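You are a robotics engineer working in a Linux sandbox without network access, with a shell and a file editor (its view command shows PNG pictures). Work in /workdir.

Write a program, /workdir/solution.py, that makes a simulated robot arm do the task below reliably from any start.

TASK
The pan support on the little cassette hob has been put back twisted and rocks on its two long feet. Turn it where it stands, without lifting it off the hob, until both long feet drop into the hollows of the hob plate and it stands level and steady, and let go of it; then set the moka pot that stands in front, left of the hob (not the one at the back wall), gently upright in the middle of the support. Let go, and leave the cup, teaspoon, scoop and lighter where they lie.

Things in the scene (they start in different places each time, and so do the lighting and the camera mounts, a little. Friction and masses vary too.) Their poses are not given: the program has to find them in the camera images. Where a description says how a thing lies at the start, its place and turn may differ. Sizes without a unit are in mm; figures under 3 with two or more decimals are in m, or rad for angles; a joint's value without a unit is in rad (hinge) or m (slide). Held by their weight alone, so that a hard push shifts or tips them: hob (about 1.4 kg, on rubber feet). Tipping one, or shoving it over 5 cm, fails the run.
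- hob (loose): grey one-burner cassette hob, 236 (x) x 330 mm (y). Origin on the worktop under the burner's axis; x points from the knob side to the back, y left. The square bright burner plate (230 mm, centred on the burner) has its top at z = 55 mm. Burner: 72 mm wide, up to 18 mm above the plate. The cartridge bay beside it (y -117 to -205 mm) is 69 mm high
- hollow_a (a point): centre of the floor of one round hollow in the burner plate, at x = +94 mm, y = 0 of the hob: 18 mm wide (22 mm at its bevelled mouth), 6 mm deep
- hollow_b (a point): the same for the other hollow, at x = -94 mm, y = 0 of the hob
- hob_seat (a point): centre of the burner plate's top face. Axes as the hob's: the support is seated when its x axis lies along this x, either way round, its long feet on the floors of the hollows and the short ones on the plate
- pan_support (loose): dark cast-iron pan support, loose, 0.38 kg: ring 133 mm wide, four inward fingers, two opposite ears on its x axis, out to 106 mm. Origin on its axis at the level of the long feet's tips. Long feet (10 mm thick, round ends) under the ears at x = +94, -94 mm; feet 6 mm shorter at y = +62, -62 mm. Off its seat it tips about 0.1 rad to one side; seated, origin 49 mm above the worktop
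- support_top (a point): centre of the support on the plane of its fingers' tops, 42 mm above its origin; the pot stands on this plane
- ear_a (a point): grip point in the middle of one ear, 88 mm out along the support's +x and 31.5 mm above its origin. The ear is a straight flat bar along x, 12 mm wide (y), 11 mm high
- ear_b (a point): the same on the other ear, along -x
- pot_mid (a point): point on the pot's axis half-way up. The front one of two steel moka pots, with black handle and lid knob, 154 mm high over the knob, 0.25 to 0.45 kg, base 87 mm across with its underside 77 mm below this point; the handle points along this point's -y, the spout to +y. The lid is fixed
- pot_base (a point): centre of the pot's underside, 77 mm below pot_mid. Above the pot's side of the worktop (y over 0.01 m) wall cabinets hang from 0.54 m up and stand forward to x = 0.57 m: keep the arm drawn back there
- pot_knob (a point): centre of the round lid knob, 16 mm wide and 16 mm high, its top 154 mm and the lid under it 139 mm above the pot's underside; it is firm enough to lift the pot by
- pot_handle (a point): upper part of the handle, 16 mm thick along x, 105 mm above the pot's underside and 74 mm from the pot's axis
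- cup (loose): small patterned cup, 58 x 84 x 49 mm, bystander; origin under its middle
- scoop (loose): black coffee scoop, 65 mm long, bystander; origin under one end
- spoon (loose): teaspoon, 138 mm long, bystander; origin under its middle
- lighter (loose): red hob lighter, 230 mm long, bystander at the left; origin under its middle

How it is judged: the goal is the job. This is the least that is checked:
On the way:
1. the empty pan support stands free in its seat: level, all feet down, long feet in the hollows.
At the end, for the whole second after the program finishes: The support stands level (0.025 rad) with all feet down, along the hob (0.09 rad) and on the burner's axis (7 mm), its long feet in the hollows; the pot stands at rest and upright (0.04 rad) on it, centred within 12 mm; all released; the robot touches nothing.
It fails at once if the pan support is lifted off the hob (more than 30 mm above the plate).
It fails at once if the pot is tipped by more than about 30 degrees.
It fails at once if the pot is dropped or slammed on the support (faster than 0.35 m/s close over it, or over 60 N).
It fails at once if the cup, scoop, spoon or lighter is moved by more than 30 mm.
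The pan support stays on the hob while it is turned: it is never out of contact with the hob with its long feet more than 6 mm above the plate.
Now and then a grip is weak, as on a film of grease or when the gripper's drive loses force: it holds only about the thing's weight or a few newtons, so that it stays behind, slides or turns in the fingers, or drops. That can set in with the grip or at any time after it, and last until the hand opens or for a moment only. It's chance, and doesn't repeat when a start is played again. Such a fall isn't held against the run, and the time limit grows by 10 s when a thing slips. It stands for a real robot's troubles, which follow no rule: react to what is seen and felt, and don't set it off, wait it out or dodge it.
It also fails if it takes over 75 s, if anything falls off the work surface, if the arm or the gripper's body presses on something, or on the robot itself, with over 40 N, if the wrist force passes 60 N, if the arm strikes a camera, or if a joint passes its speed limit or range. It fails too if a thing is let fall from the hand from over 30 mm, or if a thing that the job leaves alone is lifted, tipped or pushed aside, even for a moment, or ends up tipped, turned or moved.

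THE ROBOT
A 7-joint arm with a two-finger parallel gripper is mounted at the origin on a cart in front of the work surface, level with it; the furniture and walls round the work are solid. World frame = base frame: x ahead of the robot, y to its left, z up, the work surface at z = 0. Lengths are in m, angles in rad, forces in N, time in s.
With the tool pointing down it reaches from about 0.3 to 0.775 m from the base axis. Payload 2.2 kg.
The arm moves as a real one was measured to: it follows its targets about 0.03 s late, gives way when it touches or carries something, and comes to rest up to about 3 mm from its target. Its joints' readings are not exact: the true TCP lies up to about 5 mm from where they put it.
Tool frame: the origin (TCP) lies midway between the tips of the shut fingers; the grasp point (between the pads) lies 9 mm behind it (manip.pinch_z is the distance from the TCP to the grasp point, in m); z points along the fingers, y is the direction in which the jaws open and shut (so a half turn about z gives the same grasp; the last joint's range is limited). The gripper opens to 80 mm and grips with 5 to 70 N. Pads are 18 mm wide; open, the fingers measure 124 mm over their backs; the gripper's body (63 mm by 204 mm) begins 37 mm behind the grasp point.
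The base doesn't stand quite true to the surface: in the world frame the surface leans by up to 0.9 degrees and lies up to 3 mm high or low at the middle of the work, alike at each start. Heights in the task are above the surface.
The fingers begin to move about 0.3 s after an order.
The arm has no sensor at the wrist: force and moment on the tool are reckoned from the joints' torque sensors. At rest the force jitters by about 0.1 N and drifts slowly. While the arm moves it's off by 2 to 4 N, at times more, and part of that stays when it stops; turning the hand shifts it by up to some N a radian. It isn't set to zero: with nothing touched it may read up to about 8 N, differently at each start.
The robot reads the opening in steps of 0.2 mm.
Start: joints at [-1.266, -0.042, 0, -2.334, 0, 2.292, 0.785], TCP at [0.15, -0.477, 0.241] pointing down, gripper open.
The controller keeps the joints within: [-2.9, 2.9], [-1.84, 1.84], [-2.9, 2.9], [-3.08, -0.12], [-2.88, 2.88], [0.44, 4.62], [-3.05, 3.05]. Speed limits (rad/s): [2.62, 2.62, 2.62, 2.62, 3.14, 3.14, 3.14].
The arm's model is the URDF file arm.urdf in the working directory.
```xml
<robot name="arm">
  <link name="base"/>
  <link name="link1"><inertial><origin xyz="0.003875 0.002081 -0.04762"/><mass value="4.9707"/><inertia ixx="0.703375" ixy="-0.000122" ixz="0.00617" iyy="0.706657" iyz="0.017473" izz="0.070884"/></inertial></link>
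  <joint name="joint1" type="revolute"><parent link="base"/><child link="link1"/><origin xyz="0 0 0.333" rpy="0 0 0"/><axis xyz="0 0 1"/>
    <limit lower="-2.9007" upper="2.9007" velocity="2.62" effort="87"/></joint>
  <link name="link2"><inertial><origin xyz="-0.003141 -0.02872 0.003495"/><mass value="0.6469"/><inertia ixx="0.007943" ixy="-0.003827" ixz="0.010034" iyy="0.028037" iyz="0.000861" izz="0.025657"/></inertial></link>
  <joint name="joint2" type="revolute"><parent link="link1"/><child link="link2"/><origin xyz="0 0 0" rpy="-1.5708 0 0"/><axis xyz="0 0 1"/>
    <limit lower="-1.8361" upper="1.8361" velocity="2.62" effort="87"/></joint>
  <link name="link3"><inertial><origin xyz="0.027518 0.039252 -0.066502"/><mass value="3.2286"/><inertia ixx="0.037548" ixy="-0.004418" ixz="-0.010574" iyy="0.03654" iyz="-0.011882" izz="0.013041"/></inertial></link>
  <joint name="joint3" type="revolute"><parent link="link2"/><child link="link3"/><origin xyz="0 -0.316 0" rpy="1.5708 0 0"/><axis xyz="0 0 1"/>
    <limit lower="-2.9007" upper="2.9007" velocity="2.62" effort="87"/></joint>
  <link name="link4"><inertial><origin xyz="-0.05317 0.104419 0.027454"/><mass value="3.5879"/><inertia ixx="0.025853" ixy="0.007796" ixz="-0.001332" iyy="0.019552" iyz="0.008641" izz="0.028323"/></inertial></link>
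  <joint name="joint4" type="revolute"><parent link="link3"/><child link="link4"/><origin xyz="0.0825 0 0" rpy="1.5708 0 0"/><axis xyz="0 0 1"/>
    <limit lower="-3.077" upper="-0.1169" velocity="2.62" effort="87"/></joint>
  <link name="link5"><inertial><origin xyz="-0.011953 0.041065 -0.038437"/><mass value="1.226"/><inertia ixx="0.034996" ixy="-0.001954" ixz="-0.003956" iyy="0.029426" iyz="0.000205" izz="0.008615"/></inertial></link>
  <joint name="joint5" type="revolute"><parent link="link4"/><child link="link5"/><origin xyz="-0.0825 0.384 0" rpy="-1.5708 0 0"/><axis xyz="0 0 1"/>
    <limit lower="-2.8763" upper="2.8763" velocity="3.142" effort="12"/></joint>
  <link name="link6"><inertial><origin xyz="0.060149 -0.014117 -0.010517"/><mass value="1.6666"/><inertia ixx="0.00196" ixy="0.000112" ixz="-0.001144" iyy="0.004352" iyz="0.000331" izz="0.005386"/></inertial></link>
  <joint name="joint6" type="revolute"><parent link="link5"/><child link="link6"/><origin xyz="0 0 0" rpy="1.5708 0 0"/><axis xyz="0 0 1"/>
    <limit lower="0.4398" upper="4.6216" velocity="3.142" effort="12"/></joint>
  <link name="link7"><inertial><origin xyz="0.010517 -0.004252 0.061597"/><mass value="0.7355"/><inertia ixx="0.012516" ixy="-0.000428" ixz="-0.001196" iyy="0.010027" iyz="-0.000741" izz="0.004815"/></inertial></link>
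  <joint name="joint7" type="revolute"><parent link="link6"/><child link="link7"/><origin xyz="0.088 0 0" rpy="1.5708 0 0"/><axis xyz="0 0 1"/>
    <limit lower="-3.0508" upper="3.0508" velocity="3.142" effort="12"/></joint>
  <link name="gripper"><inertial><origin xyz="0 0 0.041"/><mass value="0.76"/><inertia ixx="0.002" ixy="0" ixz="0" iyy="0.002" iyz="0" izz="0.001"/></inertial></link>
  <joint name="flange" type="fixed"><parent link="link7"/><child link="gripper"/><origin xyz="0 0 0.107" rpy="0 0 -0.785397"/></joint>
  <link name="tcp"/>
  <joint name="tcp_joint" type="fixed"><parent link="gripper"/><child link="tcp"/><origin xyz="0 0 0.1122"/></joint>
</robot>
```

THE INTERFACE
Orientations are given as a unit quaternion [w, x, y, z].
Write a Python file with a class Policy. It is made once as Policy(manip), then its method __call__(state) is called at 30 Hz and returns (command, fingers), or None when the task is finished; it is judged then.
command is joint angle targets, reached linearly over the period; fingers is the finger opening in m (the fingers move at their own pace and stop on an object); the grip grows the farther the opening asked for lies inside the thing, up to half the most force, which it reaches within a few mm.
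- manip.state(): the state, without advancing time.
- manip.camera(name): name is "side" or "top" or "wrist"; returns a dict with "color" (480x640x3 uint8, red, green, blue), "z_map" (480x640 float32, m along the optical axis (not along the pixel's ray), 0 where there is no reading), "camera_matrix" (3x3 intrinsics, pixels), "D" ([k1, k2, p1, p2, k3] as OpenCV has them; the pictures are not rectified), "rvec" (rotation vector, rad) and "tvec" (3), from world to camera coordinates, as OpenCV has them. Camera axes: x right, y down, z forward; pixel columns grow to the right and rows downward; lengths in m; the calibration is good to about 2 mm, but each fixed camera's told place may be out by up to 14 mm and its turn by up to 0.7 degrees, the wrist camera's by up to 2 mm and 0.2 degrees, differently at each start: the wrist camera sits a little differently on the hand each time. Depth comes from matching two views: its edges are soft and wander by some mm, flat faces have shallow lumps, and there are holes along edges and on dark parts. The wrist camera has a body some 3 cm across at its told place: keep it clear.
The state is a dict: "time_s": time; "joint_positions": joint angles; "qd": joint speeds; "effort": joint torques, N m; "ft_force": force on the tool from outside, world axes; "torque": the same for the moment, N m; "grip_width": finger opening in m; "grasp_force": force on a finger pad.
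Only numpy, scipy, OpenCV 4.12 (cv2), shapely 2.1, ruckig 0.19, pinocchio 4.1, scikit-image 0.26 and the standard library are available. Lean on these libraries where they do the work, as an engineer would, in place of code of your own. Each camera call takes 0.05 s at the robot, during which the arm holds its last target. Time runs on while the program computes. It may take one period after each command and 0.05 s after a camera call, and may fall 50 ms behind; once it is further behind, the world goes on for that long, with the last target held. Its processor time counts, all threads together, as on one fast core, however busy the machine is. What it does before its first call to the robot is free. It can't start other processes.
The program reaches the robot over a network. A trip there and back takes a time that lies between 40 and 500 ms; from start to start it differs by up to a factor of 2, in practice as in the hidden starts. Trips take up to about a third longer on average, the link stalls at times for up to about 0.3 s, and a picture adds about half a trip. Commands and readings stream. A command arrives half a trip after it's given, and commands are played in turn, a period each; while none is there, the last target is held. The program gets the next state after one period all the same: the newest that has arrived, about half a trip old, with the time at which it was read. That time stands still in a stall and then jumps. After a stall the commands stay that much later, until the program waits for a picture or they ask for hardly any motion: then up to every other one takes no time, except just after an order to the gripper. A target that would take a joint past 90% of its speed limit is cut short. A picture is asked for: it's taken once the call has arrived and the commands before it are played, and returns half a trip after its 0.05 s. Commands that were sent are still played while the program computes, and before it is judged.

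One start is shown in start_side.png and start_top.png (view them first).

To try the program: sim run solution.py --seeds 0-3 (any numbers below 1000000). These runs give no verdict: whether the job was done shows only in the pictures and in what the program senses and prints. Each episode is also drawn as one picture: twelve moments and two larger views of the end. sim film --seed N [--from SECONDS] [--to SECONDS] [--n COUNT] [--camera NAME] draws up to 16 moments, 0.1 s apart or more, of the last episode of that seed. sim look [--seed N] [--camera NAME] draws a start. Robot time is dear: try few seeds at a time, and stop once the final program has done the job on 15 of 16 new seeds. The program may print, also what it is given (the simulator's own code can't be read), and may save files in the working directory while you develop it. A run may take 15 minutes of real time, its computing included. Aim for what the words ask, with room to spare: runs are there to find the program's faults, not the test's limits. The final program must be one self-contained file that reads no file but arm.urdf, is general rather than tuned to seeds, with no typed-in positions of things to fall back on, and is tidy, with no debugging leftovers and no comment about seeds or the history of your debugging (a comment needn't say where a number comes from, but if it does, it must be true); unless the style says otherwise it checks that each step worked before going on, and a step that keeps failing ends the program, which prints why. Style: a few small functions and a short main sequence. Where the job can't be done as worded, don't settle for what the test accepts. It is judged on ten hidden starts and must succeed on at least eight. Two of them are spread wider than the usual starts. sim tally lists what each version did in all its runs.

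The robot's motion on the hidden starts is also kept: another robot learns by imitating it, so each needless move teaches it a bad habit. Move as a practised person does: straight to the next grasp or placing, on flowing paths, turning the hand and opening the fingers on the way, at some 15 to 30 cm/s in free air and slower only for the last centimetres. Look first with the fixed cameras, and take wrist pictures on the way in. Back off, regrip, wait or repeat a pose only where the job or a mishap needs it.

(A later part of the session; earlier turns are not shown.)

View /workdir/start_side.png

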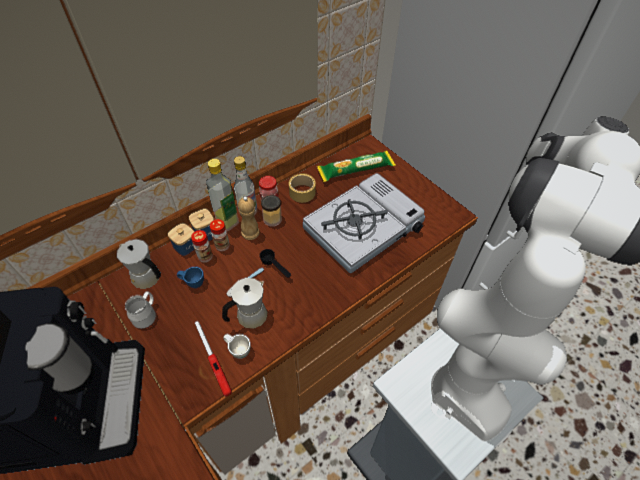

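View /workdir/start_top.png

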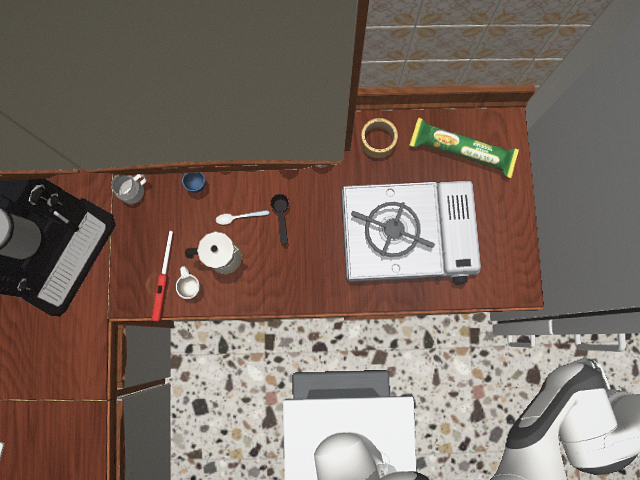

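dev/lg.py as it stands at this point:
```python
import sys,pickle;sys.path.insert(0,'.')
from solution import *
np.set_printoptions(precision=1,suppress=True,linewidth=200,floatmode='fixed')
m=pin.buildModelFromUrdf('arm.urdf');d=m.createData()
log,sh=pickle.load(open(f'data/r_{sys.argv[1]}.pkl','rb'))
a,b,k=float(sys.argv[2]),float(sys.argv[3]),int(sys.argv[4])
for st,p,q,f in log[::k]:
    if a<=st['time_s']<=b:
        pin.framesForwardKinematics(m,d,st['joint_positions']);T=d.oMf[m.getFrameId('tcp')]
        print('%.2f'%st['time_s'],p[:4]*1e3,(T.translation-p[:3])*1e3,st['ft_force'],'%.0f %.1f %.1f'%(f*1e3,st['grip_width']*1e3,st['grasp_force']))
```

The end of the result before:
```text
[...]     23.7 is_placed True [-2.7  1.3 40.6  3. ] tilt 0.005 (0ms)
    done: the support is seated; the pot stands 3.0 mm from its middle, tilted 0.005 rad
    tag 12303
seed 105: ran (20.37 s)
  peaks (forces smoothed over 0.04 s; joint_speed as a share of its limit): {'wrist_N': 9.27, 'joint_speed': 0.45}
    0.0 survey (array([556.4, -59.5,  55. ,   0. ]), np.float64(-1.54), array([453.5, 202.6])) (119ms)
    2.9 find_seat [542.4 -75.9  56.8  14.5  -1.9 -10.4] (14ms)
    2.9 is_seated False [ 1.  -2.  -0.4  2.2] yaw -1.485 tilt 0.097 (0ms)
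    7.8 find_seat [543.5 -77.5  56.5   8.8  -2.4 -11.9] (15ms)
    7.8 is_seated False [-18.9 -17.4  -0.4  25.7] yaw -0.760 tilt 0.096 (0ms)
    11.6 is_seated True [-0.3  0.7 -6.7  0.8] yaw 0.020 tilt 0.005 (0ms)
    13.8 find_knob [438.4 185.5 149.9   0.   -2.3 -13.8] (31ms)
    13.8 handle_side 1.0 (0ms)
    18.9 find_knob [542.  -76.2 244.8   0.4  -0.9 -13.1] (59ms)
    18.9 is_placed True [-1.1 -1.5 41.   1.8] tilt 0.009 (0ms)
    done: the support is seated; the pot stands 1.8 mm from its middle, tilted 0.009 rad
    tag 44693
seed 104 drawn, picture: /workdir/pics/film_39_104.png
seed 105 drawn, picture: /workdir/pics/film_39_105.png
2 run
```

```bash
cd /workdir; python dev/lg.py 12303 15.5 17.2 1; sim film --seed 104 --from 15.8 --to 17.3 --n 12 --camera wrist; cp $(ls -t pics/*.png | head -1) pics/a.png
```

View /workdir/pics/a.png

```text
15.50 [ 482.8  247.9  154.6 -182.8] [ -0.1  -0.4 -14.9] [ 0.6 -0.7 -0.8] 0 13.8 35.0
15.54 [ 482.8  247.9  159.8 -182.8] [ -0.2  -0.5 -19.8] [ 0.3 -0.7 -2.4] 0 13.8 35.0
15.57 [ 482.8  247.9  165.9 -182.8] [ -0.1  -0.7 -24.7] [ 0.3 -0.6 -3.0] 0 13.8 35.0
15.61 [ 482.8  247.9  172.9 -182.8] [  0.1  -0.8 -29.2] [-0.6 -0.4 -3.4] 0 13.8 35.0
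15.64 [ 482.8  247.9  180.6 -182.8] [  0.4  -1.0 -33.0] [ 0.0 -0.2 -3.5] 0 13.8 35.0
15.68 [ 482.8  247.8  189.0 -182.8] [  0.8  -1.0 -35.8] [-0.6 -0.9 -3.3] 0 13.8 35.0
15.71 [ 482.8  247.6  197.8 -182.8] [  1.1  -0.7 -37.7] [-0.1 -1.1 -2.8] 0 13.8 35.0
15.74 [ 483.0  247.0  206.8 -182.8] [  1.1  -0.1 -38.7] [-1.2 -0.0 -2.5] 0 13.8 35.0
15.78 [ 483.2  245.9  215.8 -182.8] [  0.9   1.2 -38.7] [-0.6 -0.2 -2.5] 0 13.8 35.0
15.81 [ 483.6  244.0  224.3 -182.8] [  0.5   3.1 -37.8] [-0.4  1.7 -1.8] 0 13.8 35.0
15.84 [ 484.2  241.4  232.2 -182.8] [ -0.3   5.7 -35.9] [ 0.1  1.7 -1.7] 0 13.8 35.0
15.88 [ 485.0  237.9  239.4 -182.8] [ -1.2   8.8 -33.2] [-0.2  1.1 -2.7] 0 13.8 35.0
15.91 [ 485.9  233.6  245.6 -182.8] [ -2.2  12.4 -29.9] [-0.6  1.2 -0.8] 0 13.8 35.0
15.93 [ 487.0  228.4  251.1 -182.8] [ -3.3  16.6 -28.4] [-1.3  1.5 -1.2] 0 13.8 35.0
15.97 [ 488.3  222.4  255.7 -182.8] [ -4.5  20.1 -22.4] [-0.4  1.3  0.0] 0 13.8 35.0
16.01 [ 489.8  215.6  259.4 -182.8] [ -5.6  23.7 -18.7] [-0.5  2.2  0.4] 0 13.8 35.0
16.04 [ 491.5  208.0  262.3 -182.8] [ -6.4  27.0 -15.2] [-1.2  2.8  0.4] 0 13.8 35.0
16.07 [ 493.3  199.8  264.4 -182.8] [ -7.1  29.7 -12.0] [-1.2  3.4 -0.8] 0 13.8 35.0
16.10 [ 495.2  191.1  265.7 -182.8] [ -7.8  33.5 -10.0] [-1.8  2.9  0.0] 0 13.8 35.0
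16.10 [ 497.1  182.1  266.4 -182.7] [ -9.7  42.5 -10.7] [-1.8  2.9  0.0] 0 13.8 35.0
16.10 [ 499.1  173.0  266.7 -182.7] [-11.7  51.6 -11.0] [-1.8  2.9  0.0] 0 13.8 35.0
16.21 [ 501.1  163.9  266.7 -182.7] [-7.1 35.1 -2.9] [ 0.8 -2.4  1.2] 0 13.8 35.0
16.24 [ 503.1  154.8  266.7 -182.7] [-7.7 38.0 -2.4] [ 1.6 -5.7  0.7] 0 13.8 35.0
16.27 [ 505.1  145.7  266.7 -182.7] [-9.1 43.9 -2.5] [ 0.9 -3.9 -0.4] 0 13.8 35.0
16.31 [ 507.1  136.5  266.7 -182.7] [-10.7  49.2  -3.3] [-1.0  1.2 -2.6] 0 13.8 35.0
16.34 [ 509.0  127.4  266.7 -182.7] [-11.9  54.5  -3.8] [-1.8  2.9 -2.4] 0 13.8 34.8
16.38 [ 511.0  118.3  266.7 -182.7] [-12.6  57.6  -4.0] [-1.8  3.6 -2.3] 0 13.8 34.3
16.41 [ 513.0  109.2  266.7 -182.6] [-12.6  58.0  -3.9] [-1.4  4.5 -3.1] 0 13.3 33.6
16.43 [ 515.0  100.1  266.7 -182.6] [-12.8  59.3  -3.8] [-1.4  4.3 -2.9] 0 12.8 33.5
16.48 [ 517.0   90.9  266.7 -182.6] [-11.4  54.0  -3.3] [-0.5  0.1 -2.3] 0 12.5 30.9
16.50 [ 519.0   81.8  266.7 -182.6] [-11.5  54.0  -3.1] [-1.2 -2.4 -2.2] 0 11.3 30.6
16.54 [ 520.6   74.2  266.7 -182.6] [-10.7  46.7  -3.0] [-0.8 -2.9 -1.9] 0 9.8 29.2
16.57 [ 522.0   68.1  266.7 -182.6] [-10.7  44.7  -3.0] [-1.2 -2.6 -0.7] 0 6.6 0.0
16.61 [ 523.0   63.6  266.7 -182.6] [-8.8 38.0 -2.1] [-0.1 -1.1  2.2] 0 2.7 0.0
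16.64 [ 523.6   60.5  266.7 -182.6] [-7.3 33.3 -1.1] [0.4 0.9 1.7] 0 1.5 0.0
16.68 [ 524.0   59.0  266.7 -182.6] [-5.9 27.3 -0.5] [0.6 0.0 1.5] 0 0.7 0.0
16.71 [ 524.0   59.0  266.7 -182.6] [-4.5 19.7 -0.4] [ 0.7 -0.9  1.2] 0 0.5 0.0
16.74 [ 524.0   59.0  266.7 -182.6] [-3.5 12.0 -0.4] [ 1.7 -0.6  1.4] 38 0.5 0.0
16.77 [ 524.0   59.0  266.7 -182.6] [-2.5  4.9 -0.4] [ 1.1 -2.4  0.8] 38 0.5 0.0
16.81 [ 524.0   59.0  266.7 -182.6] [-1.6 -0.9 -0.4] [ 0.5 -3.1  2.3] 38 0.5 0.0
16.84 [ 524.0   59.0  266.7 -182.6] [-0.9 -4.9 -0.3] [ 1.3 -3.0  2.9] 38 0.5 0.0
16.88 [ 524.0   59.0  266.7 -182.6] [-0.4 -6.7 -0.3] [ 0.6 -3.1  3.0] 38 0.5 0.0
16.90 [ 524.0   59.0  266.7 -182.6] [-0.3 -6.6 -0.4] [ 0.6 -2.2  3.0] 38 0.5 0.0
16.94 [ 524.0   59.0  266.7 -182.6] [-0.4 -4.5 -0.5] [ 0.7 -0.9  2.5] 38 0.5 0.0
16.98 [ 524.0   59.0  266.7 -182.6] [-0.7 -2.1 -0.6] [ 0.8 -0.5  2.4] 38 0.5 0.0
17.00 [ 524.0   59.0  266.7 -182.6] [-0.8 -0.5 -0.6] [1.2 0.3 2.2] 38 0.5 0.0
17.04 [ 524.0   59.0  266.7 -182.6] [-1.0  1.2 -0.6] [1.5 0.3 2.1] 38 0.5 0.0
17.07 [ 524.0   59.0  266.7 -182.6] [-1.1  1.5 -0.6] [ 1.4 -0.0  1.8] 38 0.5 0.0
17.11 [ 524.0   59.0  266.7 -182.6] [-1.0  1.1 -0.6] [ 1.6 -0.4  1.8] 38 0.5 0.0
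17.14 [ 524.0   59.0  266.7 -182.6] [-1.0  0.5 -0.6] [ 0.8 -0.2  1.9] 38 0.5 0.0
17.18 [ 524.0   59.0  266.7 -182.6] [-0.9 -0.1 -0.6] [ 1.0 -0.2  1.9] 38 1.5 0.0
picture: /workdir/pics/part_3_104.png
```

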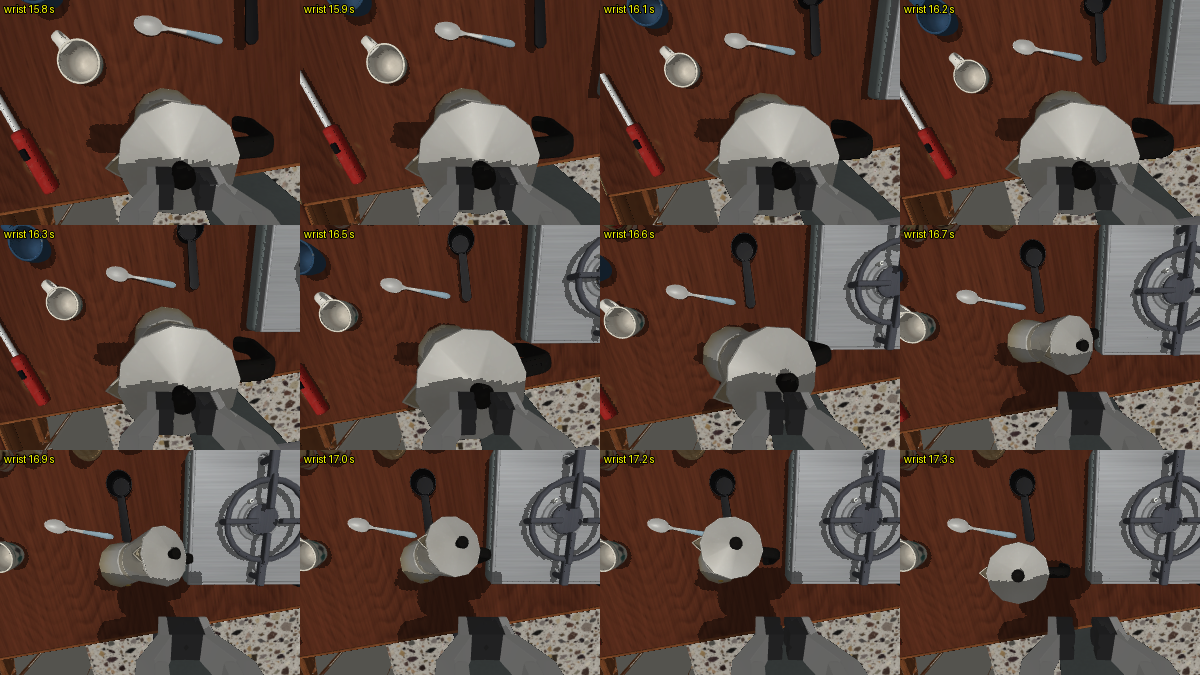

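```bash
cd /workdir; sim run solution.py --seeds 200-207 | grep -v -e printed -e drawn; sim run solution.py --seeds 208-215 | grep -v -e printed -e drawn
python - <<'E'
import cv2,glob,numpy as np
im=[cv2.resize(cv2.imread(glob.glob(f'pics/film_*_{s}.png')[0])[675:],None,fx=.66,fy=.66,interpolation=cv2.INTER_AREA) for s in range(200,216)]
for n,k in(('a',0),('b',8)): cv2.imwrite(f'pics/{n}.png',np.vstack([np.hstack(im[i:i+2]) for i in range(k,k+8,2)]))
E
```

View /workdir/pics/a.png

View /workdir/pics/b.png

```text
seed 200: ran (15.86 s, 0.07 s of it while the program computed)
  peaks (forces smoothed over 0.04 s; joint_speed as a share of its limit): {'wrist_N': 6.19, 'joint_speed': 0.43}
    done: the support is seated; the pot stands 3.1 mm from its middle, tilted 0.016 rad
seed 201: ran (17.38 s)
  peaks (forces smoothed over 0.04 s; joint_speed as a share of its limit): {'wrist_N': 5.98, 'joint_speed': 0.44}
    done: the support is seated; the pot stands 0.4 mm from its middle, tilted 0.012 rad
seed 202: ran (16.57 s, 0.05 s of it while the program computed)
  peaks (forces smoothed over 0.04 s; joint_speed as a share of its limit): {'wrist_N': 5.44, 'joint_speed': 0.44}
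    done: the support is seated; the pot stands 0.2 mm from its middle, tilted 0.012 rad
seed 203: ran (17.41 s, 0.07 s of it while the program computed)
  peaks (forces smoothed over 0.04 s; joint_speed as a share of its limit): {'wrist_N': 4.78, 'joint_speed': 0.42}
    done: the support is seated; the pot stands 3.7 mm from its middle, tilted 0.009 rad
seed 204: ran (16.53 s)
  peaks (forces smoothed over 0.04 s; joint_speed as a share of its limit): {'wrist_N': 5.86, 'joint_speed': 0.44}
    done: the support is seated; the pot stands 1.1 mm from its middle, tilted 0.004 rad
seed 205: ran (15.89 s, 0.09 s of it while the program computed)
  peaks (forces smoothed over 0.04 s; joint_speed as a share of its limit): {'wrist_N': 5.6, 'joint_speed': 0.44}
    done: the support is seated; the pot stands 1.1 mm from its middle, tilted 0.017 rad
seed 206: ran (16.15 s, 0.07 s of it while the program computed)
  peaks (forces smoothed over 0.04 s; joint_speed as a share of its limit): {'wrist_N': 10.59, 'joint_speed': 0.44}
    done: the support is seated; the pot stands 2.0 mm from its middle, tilted 0.008 rad
seed 207: ran (16.72 s, 0.14 s of it while the program computed)
  peaks (forces smoothed over 0.04 s; joint_speed as a share of its limit): {'wrist_N': 4.84, 'joint_speed': 0.42}
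    done: the support is seated; the pot stands 1.0 mm from its middle, tilted 0.008 rad
8 run
seed 208: ran (15.12 s, 0.07 s of it while the program computed)
  peaks (forces smoothed over 0.04 s; joint_speed as a share of its limit): {'wrist_N': 8.77, 'joint_speed': 0.43}
    done: the support is seated; the pot stands 1.3 mm from its middle, tilted 0.012 rad
seed 209: ran (16.65 s, 0.09 s of it while the program computed)
  peaks (forces smoothed over 0.04 s; joint_speed as a share of its limit): {'wrist_N': 7.17, 'joint_speed': 0.43}
    done: the support is seated; the pot stands 0.8 mm from its middle, tilted 0.006 rad
seed 210: ran (16.81 s)
  peaks (forces smoothed over 0.04 s; joint_speed as a share of its limit): {'wrist_N': 6.84, 'joint_speed': 0.41}
    done: the support is seated; the pot stands 1.8 mm from its middle, tilted 0.014 rad
seed 211: ran (16.8 s, 0.07 s of it while the program computed)
  peaks (forces smoothed over 0.04 s; joint_speed as a share of its limit): {'wrist_N': 6.94, 'joint_speed': 0.43}
    done: the support is seated; the pot stands 1.5 mm from its middle, tilted 0.013 rad
seed 212: ran (20.44 s, 0.07 s of it while the program computed)
  peaks (forces smoothed over 0.04 s; joint_speed as a share of its limit): {'wrist_N': 7.31, 'joint_speed': 0.44}
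    the pot is not in its place yet
    done: the support is seated; the pot stands 4.5 mm from its middle, tilted 0.019 rad
seed 213: ran (15.22 s, 0.05 s of it while the program computed)
  peaks (forces smoothed over 0.04 s; joint_speed as a share of its limit): {'wrist_N': 5.61, 'joint_speed': 0.43}
    done: the support is seated; the pot stands 0.1 mm from its middle, tilted 0.011 rad
seed 214: ran (20.44 s, 0.08 s of it while the program computed)
  peaks (forces smoothed over 0.04 s; joint_speed as a share of its limit): {'wrist_N': 5.4, 'joint_speed': 0.38}
    the support slipped or caught while it was turned
    done: the support is seated; the pot stands 1.4 mm from its middle, tilted 0.004 rad
seed 215: ran (16.44 s)
  peaks (forces smoothed over 0.04 s; joint_speed as a share of its limit): {'wrist_N': 9.13, 'joint_speed': 0.43}
    done: the support is seated; the pot stands 2.6 mm from its middle, tilted 0.005 rad
8 run
```

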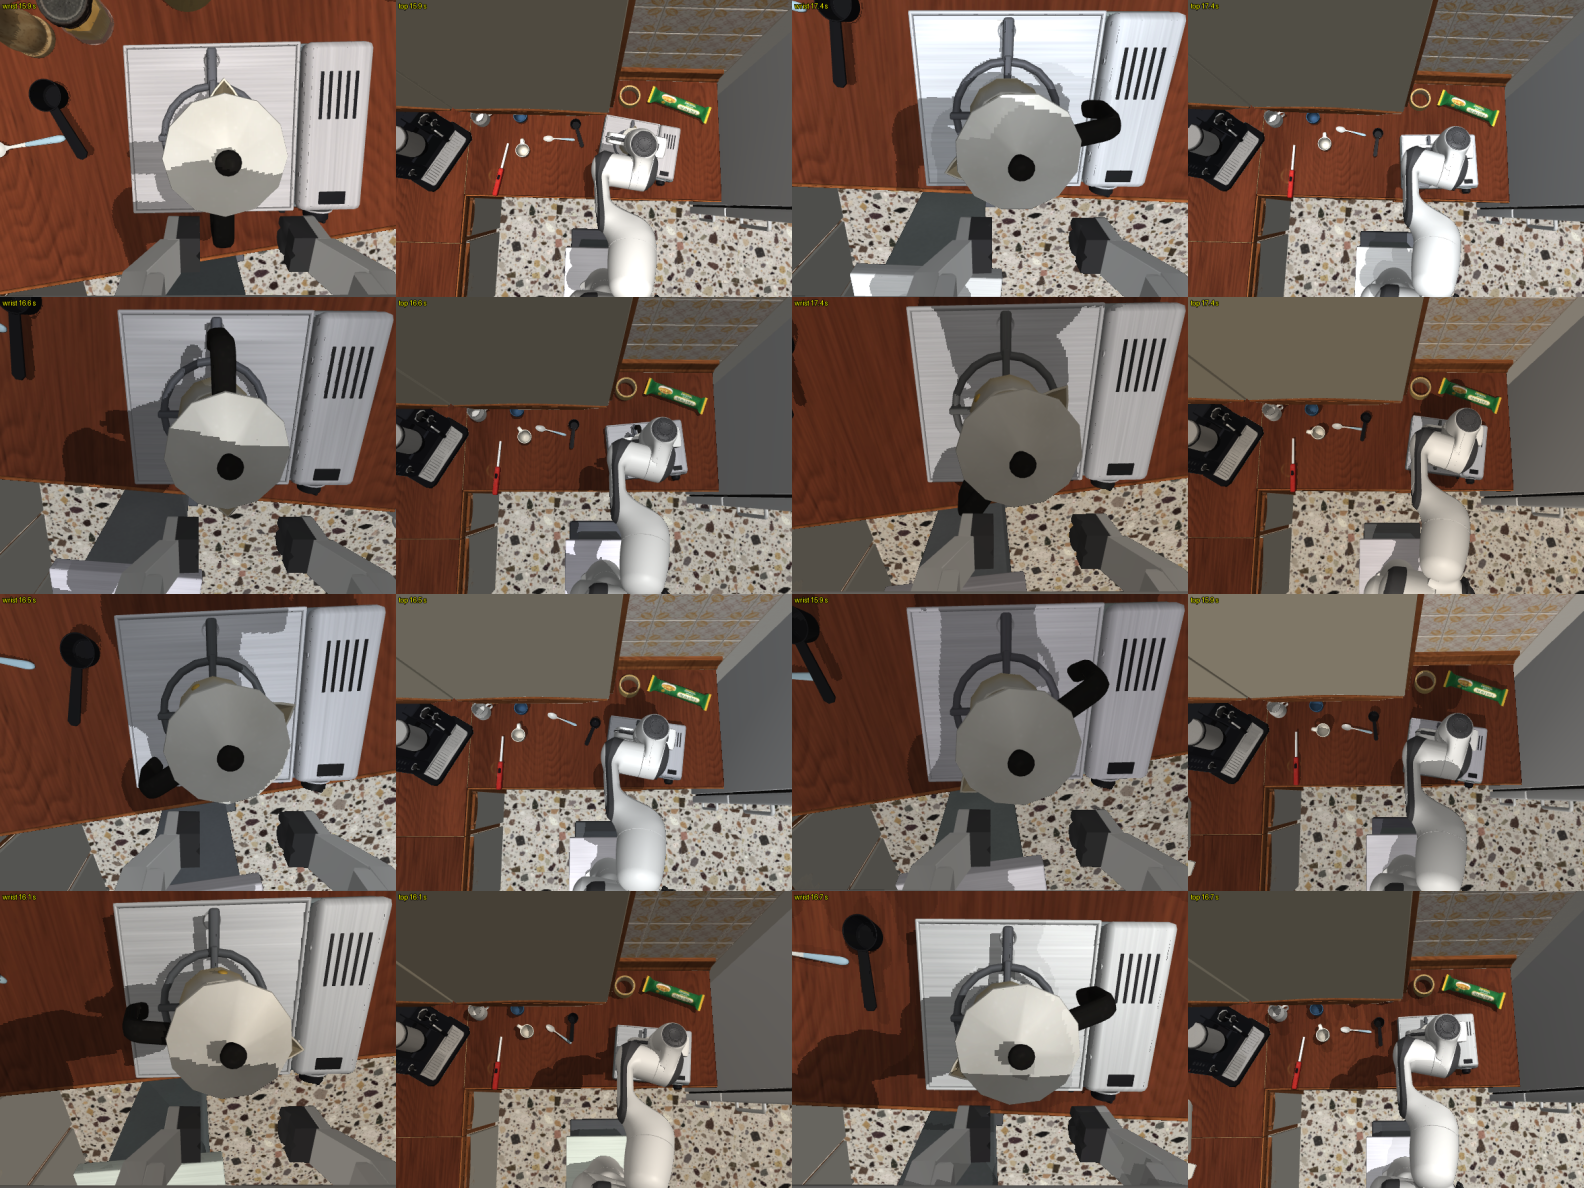

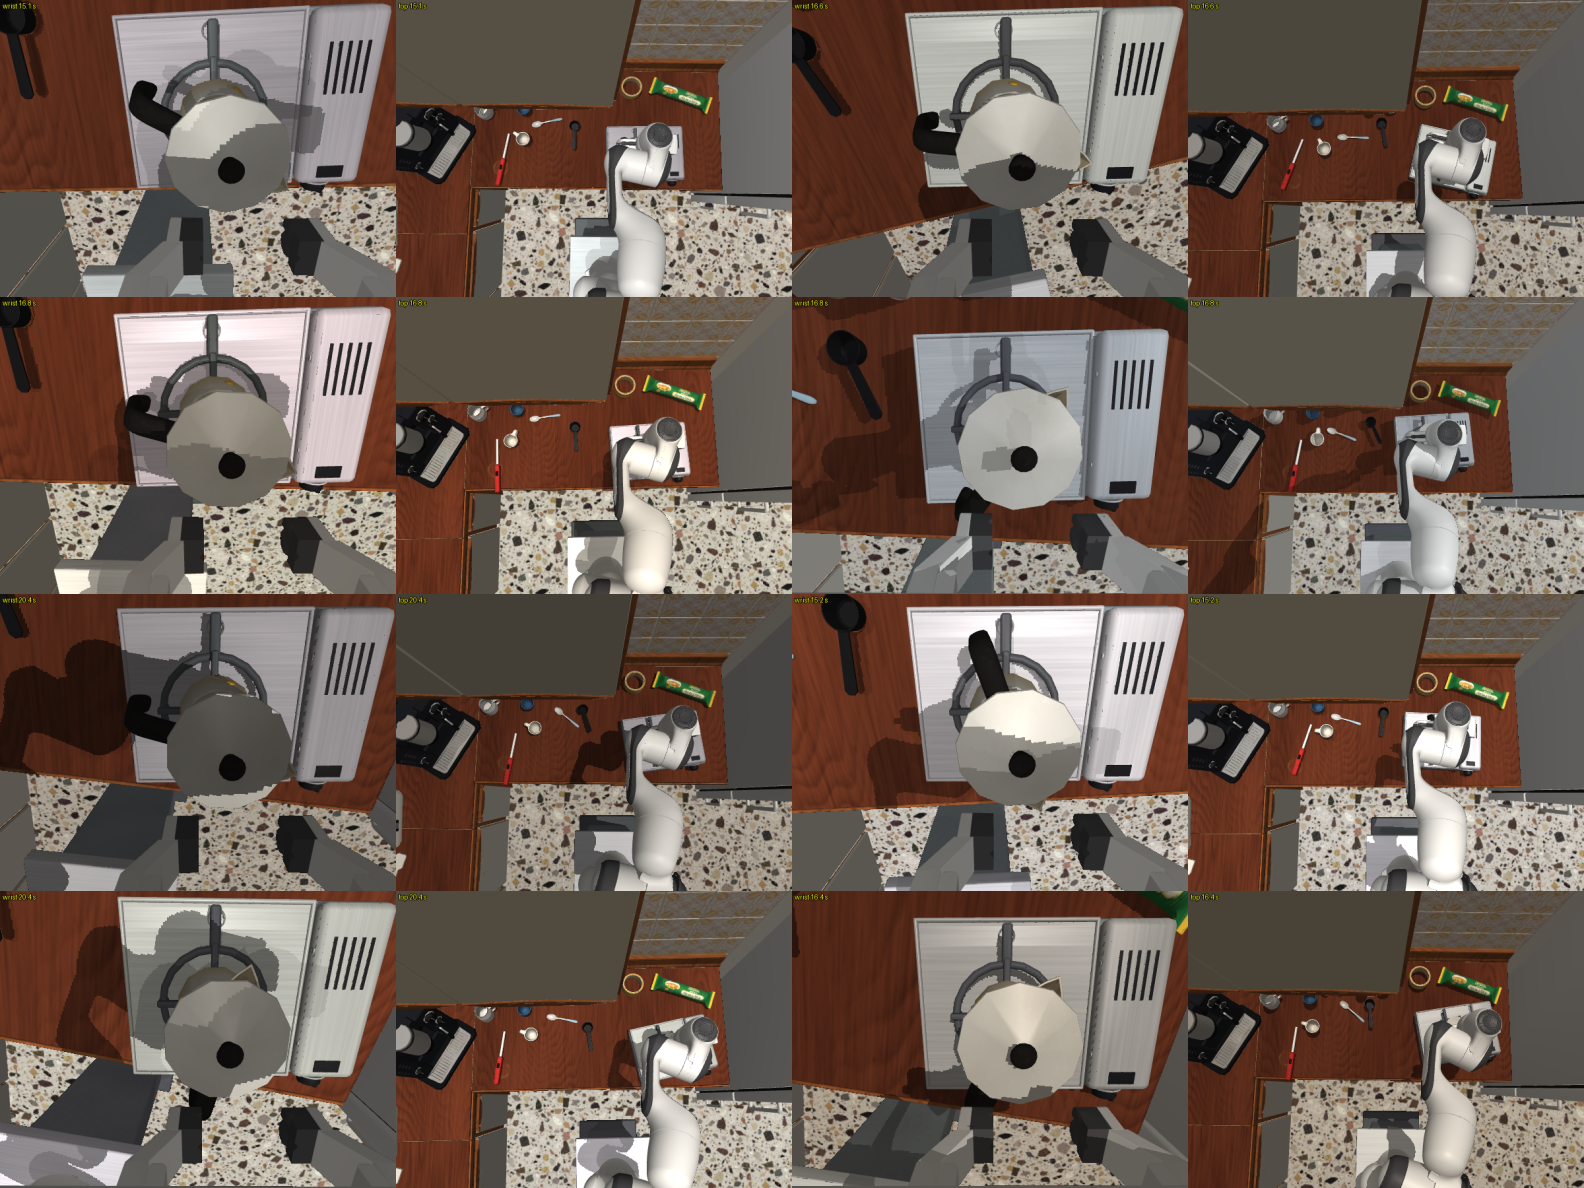

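```bash
cd /workdir; sim film --seed 212 --from 9.5 --to 19.5 --n 16 --camera wrist; cp $(ls -t pics/*.png | head -1) pics/a.png; sim film --seed 214 --from 3.5 --to 11 --n 16 --camera wrist; cp $(ls -t pics/*.png | head -1) pics/b.png; sim tally
```

View /workdir/pics/a.png

View /workdir/pics/b.png

```text
picture: /workdir/pics/part_4_212.png
picture: /workdir/pics/part_5_214.png
version 1, dev/grab.py: 8 runs, on seeds 0-7; peak wrist force 0 N, highest fall 0 mm, largest shift of a thing to be left alone 0 mm
version 2, dev/p2.py: 4 runs, on seeds 0-3; peak wrist force 2 N, highest fall 0 mm, largest shift of a thing to be left alone 0 mm
version 3, dev/dbg.py: 4 runs, on seeds 0-3; peak wrist force 7 N, highest fall 0 mm, largest shift of a thing to be left alone 0 mm
version 4, dev/dbg.py: 8 runs, on seeds 4-11; peak wrist force 9 N, highest fall 0 mm, largest shift of a thing to be left alone 0 mm
version 5, dev/fa.py: 1 runs, on seeds 9; peak wrist force 8 N, highest fall 0 mm, largest shift of a thing to be left alone 0 mm
version 6, dev/fb.py: 1 runs, on seeds 7; peak wrist force 8 N, highest fall 0 mm, largest shift of a thing to be left alone 0 mm
version 7, dev/fc.py: 1 runs, on seeds 10; peak wrist force 6 N, highest fall 79 mm, largest shift of a thing to be left alone 32 mm
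version 8, solution.py: 8 runs, on seeds 100-107; peak wrist force 9 N, highest fall 0 mm, largest shift of a thing to be left alone 0 mm
version 9, dev/dbg.py: 2 runs, on seeds 104-105; peak wrist force 6 N, highest fall 0 mm, largest shift of a thing to be left alone 0 mm
version 10, dev/fb.py: 2 runs, on seeds 104-105; peak wrist force 9 N, highest fall 74 mm, largest shift of a thing to be left alone 0 mm
version 11, solution.py as it stands: 16 runs, on seeds 200-215; peak wrist force 11 N, highest fall 0 mm, largest shift of a thing to be left alone 0 mm
```

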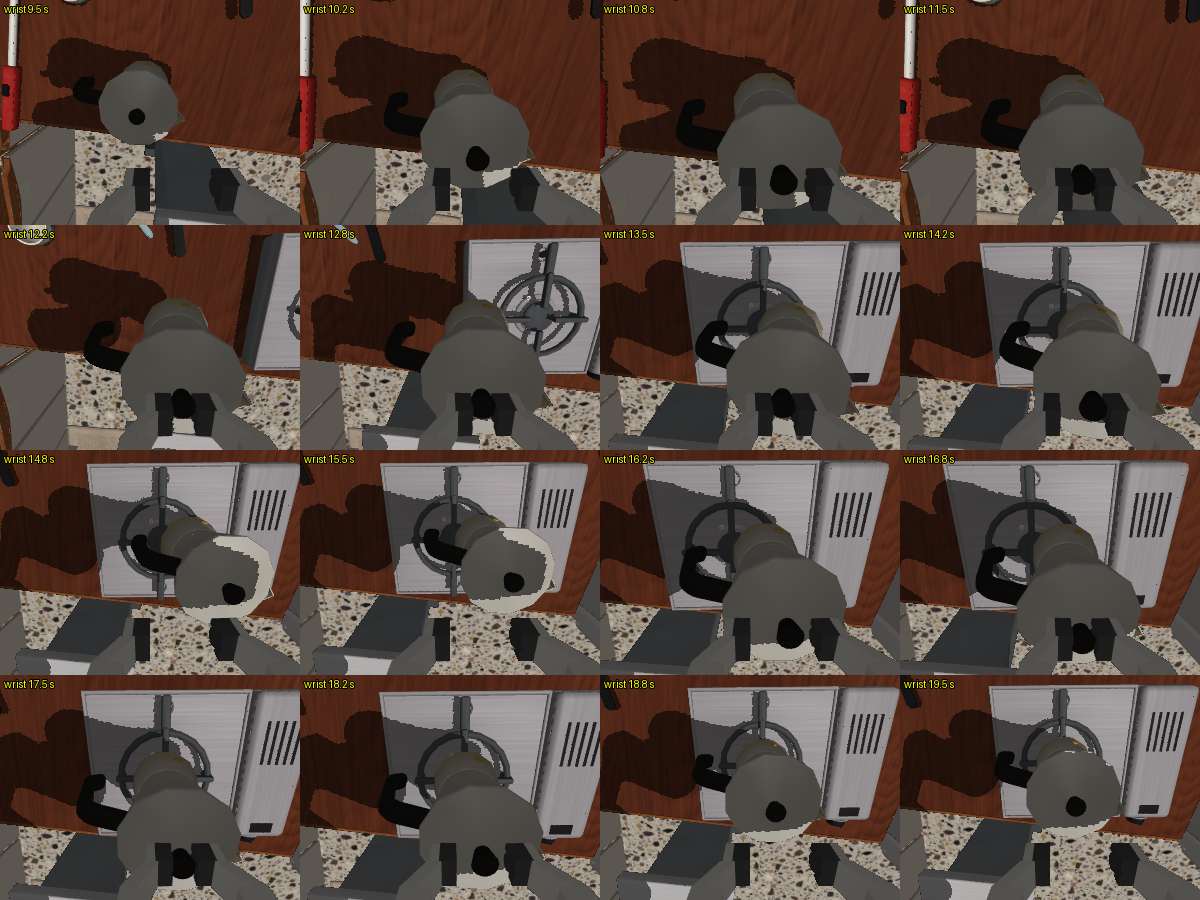

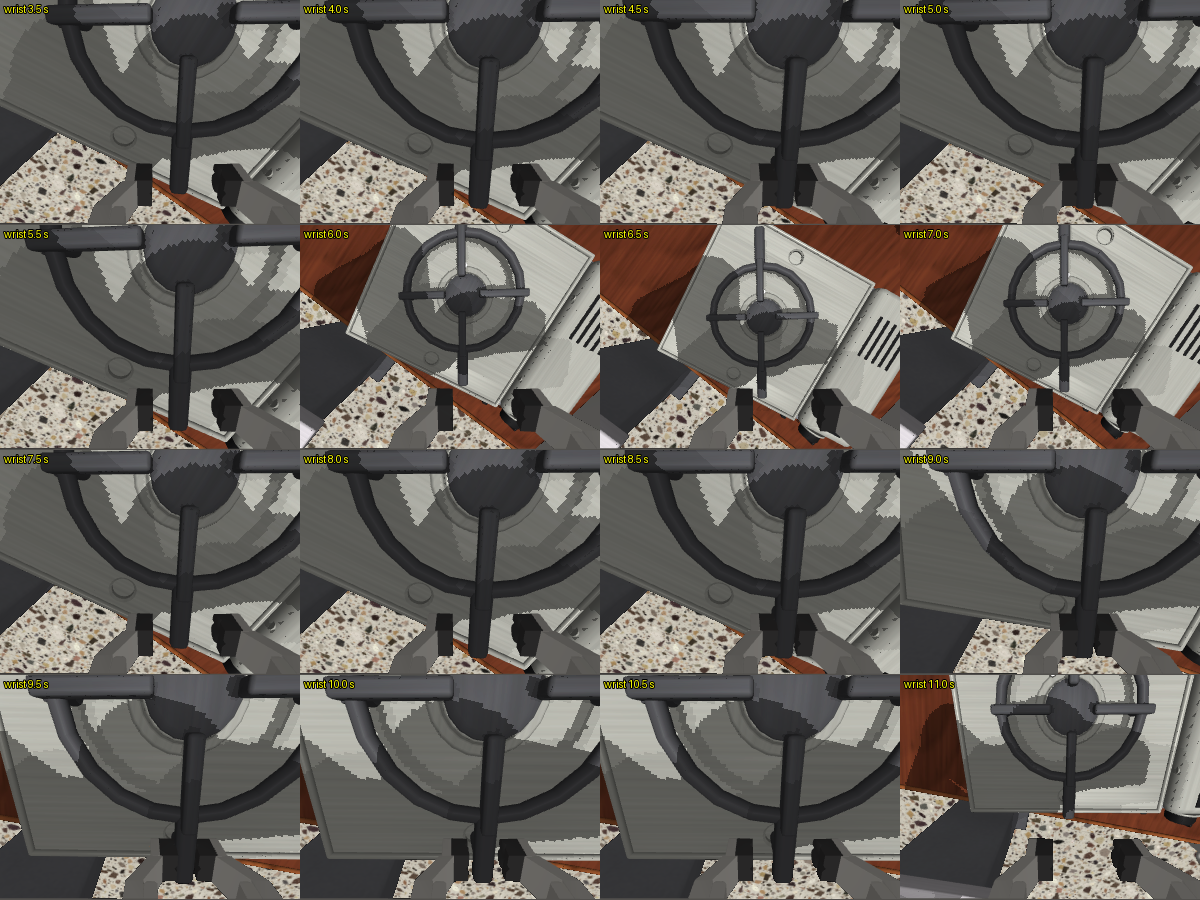

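```bash
cd /workdir; sim run solution.py --seeds 212; sim film --seed 212 --from 11 --to 15 --n 8 --camera wrist; cp $(ls -t pics/*.png | head -1) pics/a.png; rm -rf data __pycache__; sed -n '/^def carry_pot/,$p' solution.py
```

View /workdir/pics/a.png

```text
seed 212: ran (16.46 s, 0.07 s of it while the program computed)
  peaks (forces smoothed over 0.04 s; joint_speed as a share of its limit): {'wrist_N': 5.47, 'joint_speed': 0.44}
  printed:
    done: the support is seated; the pot stands 0.6 mm from its middle, tilted 0.007 rad
seed 212 drawn, picture: /workdir/pics/film_56_212.png
1 run
picture: /workdir/pics/part_6_212.png
def carry_pot(robot, grip, place):
    """Carry the held pot to its place. If the grip fades as it lifts off, put it back down."""
    over = place + 0.03 * UP
    lifted = np.r_[grip[:2], max(over[2], grip[2] + 0.015), grip[3:]]
    landed = robot.touch_guard(place, 10)

    def fading():
        return not robot.firm(KNOB_WIDTH) and np.linalg.norm((robot.pose - grip)[:2]) < 0.03

    if (yield from robot.move(lifted, over, place - 0.002 * UP, blend=0.04, creep=0.012, fingers=OPEN,
                              stop=lambda: landed() or fading() or not robot.holds(KNOB_WIDTH))):
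        return
    if not robot.firm(KNOB_WIDTH):
        print("the grip on the pot gave way")
    if robot.holds(KNOB_WIDTH) and span(robot.pose - place) > 0.02:
        yield from robot.move(np.r_[grip[:2], robot.pose[2], grip[3:]], grip, creep=0.008, fingers=OPEN,
                              stop=lambda: not robot.holds(KNOB_WIDTH))


def place_pot(robot, knob, support):
    """Move the pot until it is seen to stand upright in the middle of the support, and return its pose."""
    goal = standing(shifted(support, z=FINGER_TOP + POT_H)[:3], knob[3], rotation(support)[:, 2])
    view = shifted(knob, x=-0.015, y=-0.02, z=0.06)
    yield from robot.move(np.r_[robot.pose[:2], view[2], robot.pose[3:]], view)
    points = robot.look()
    knob = find_knob(points, knob)
    for _ in range(TRIES):
        lean = choose_lean(knob, goal)
        aim = shifted(goal, x=POT_SWAY * handle_side(points, knob))
        if (yield from robot.grasp(knob_grip(knob, lean), KNOB_WIDTH)):
            yield from carry_pot(robot, knob_grip(knob, lean), knob_grip(aim, lean))
        yield from robot.release()
        yield from robot.move(shifted(robot.pose, x=-0.015, z=0.045))
        points = robot.look()
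        knob = find_knob(points, robot.pose)
        if is_placed(knob, support):
            return shifted(knob, z=-POT_H)
        print("the pot is not in its place yet")
    raise Failed("the pot will not stand in the middle of the support")


def job(robot):
    try:
        seat, heading, knob = survey(robot.manip.camera("top"))
        support = yield from seat_support(robot, seat, heading, knob)
        pot = yield from place_pot(robot, knob, support)
        print(f"done: the support is seated; the pot stands {1000 * local(pot[:3], support)[3]:.1f} mm "
              f"from its middle, tilted {tilt(pot, support):.3f} rad")
    except Failed as why:
        print("stopped:", why)


class Policy:
    def __init__(self, manip):
        self.robot = Robot(manip)
        self.steps = job(self.robot)

    def __call__(self, state):
        self.robot.state = state
        return next(self.steps, None)
```

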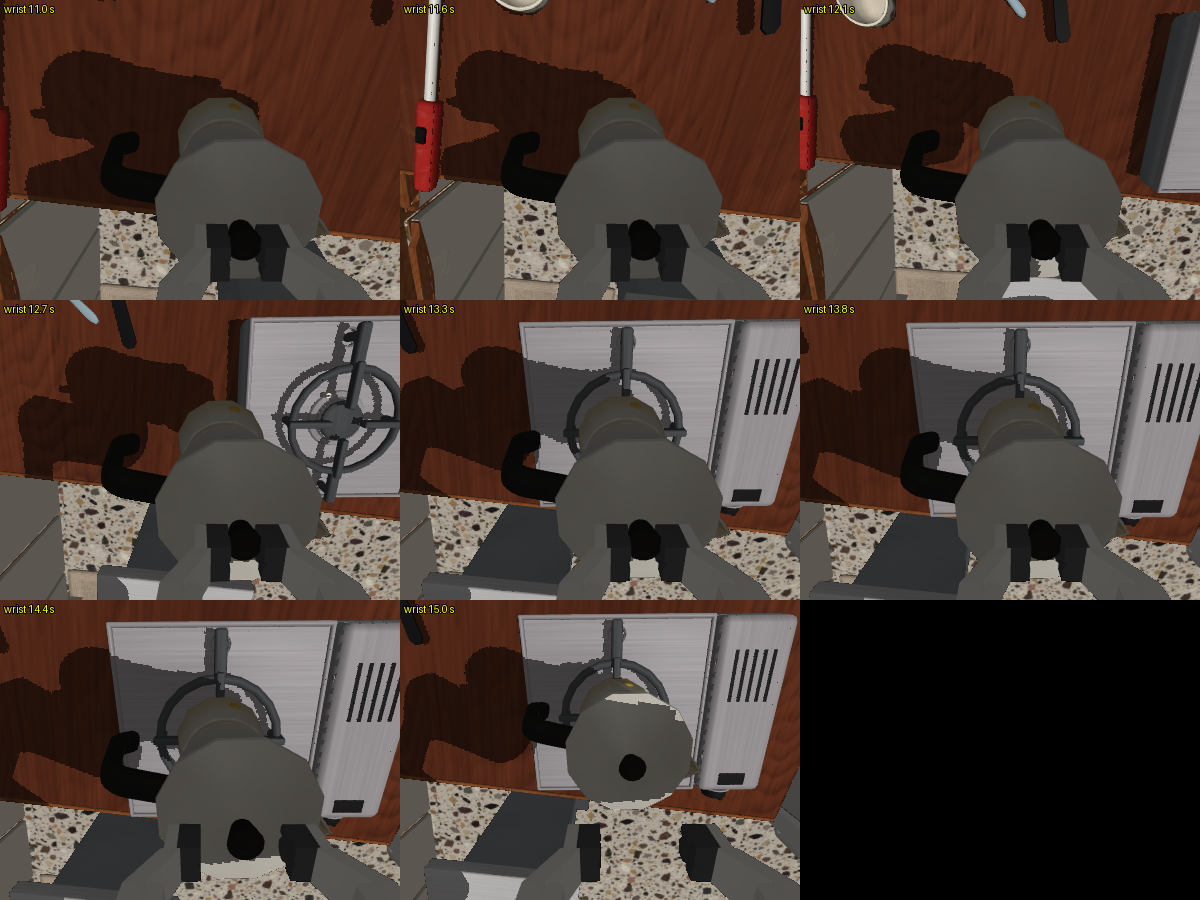

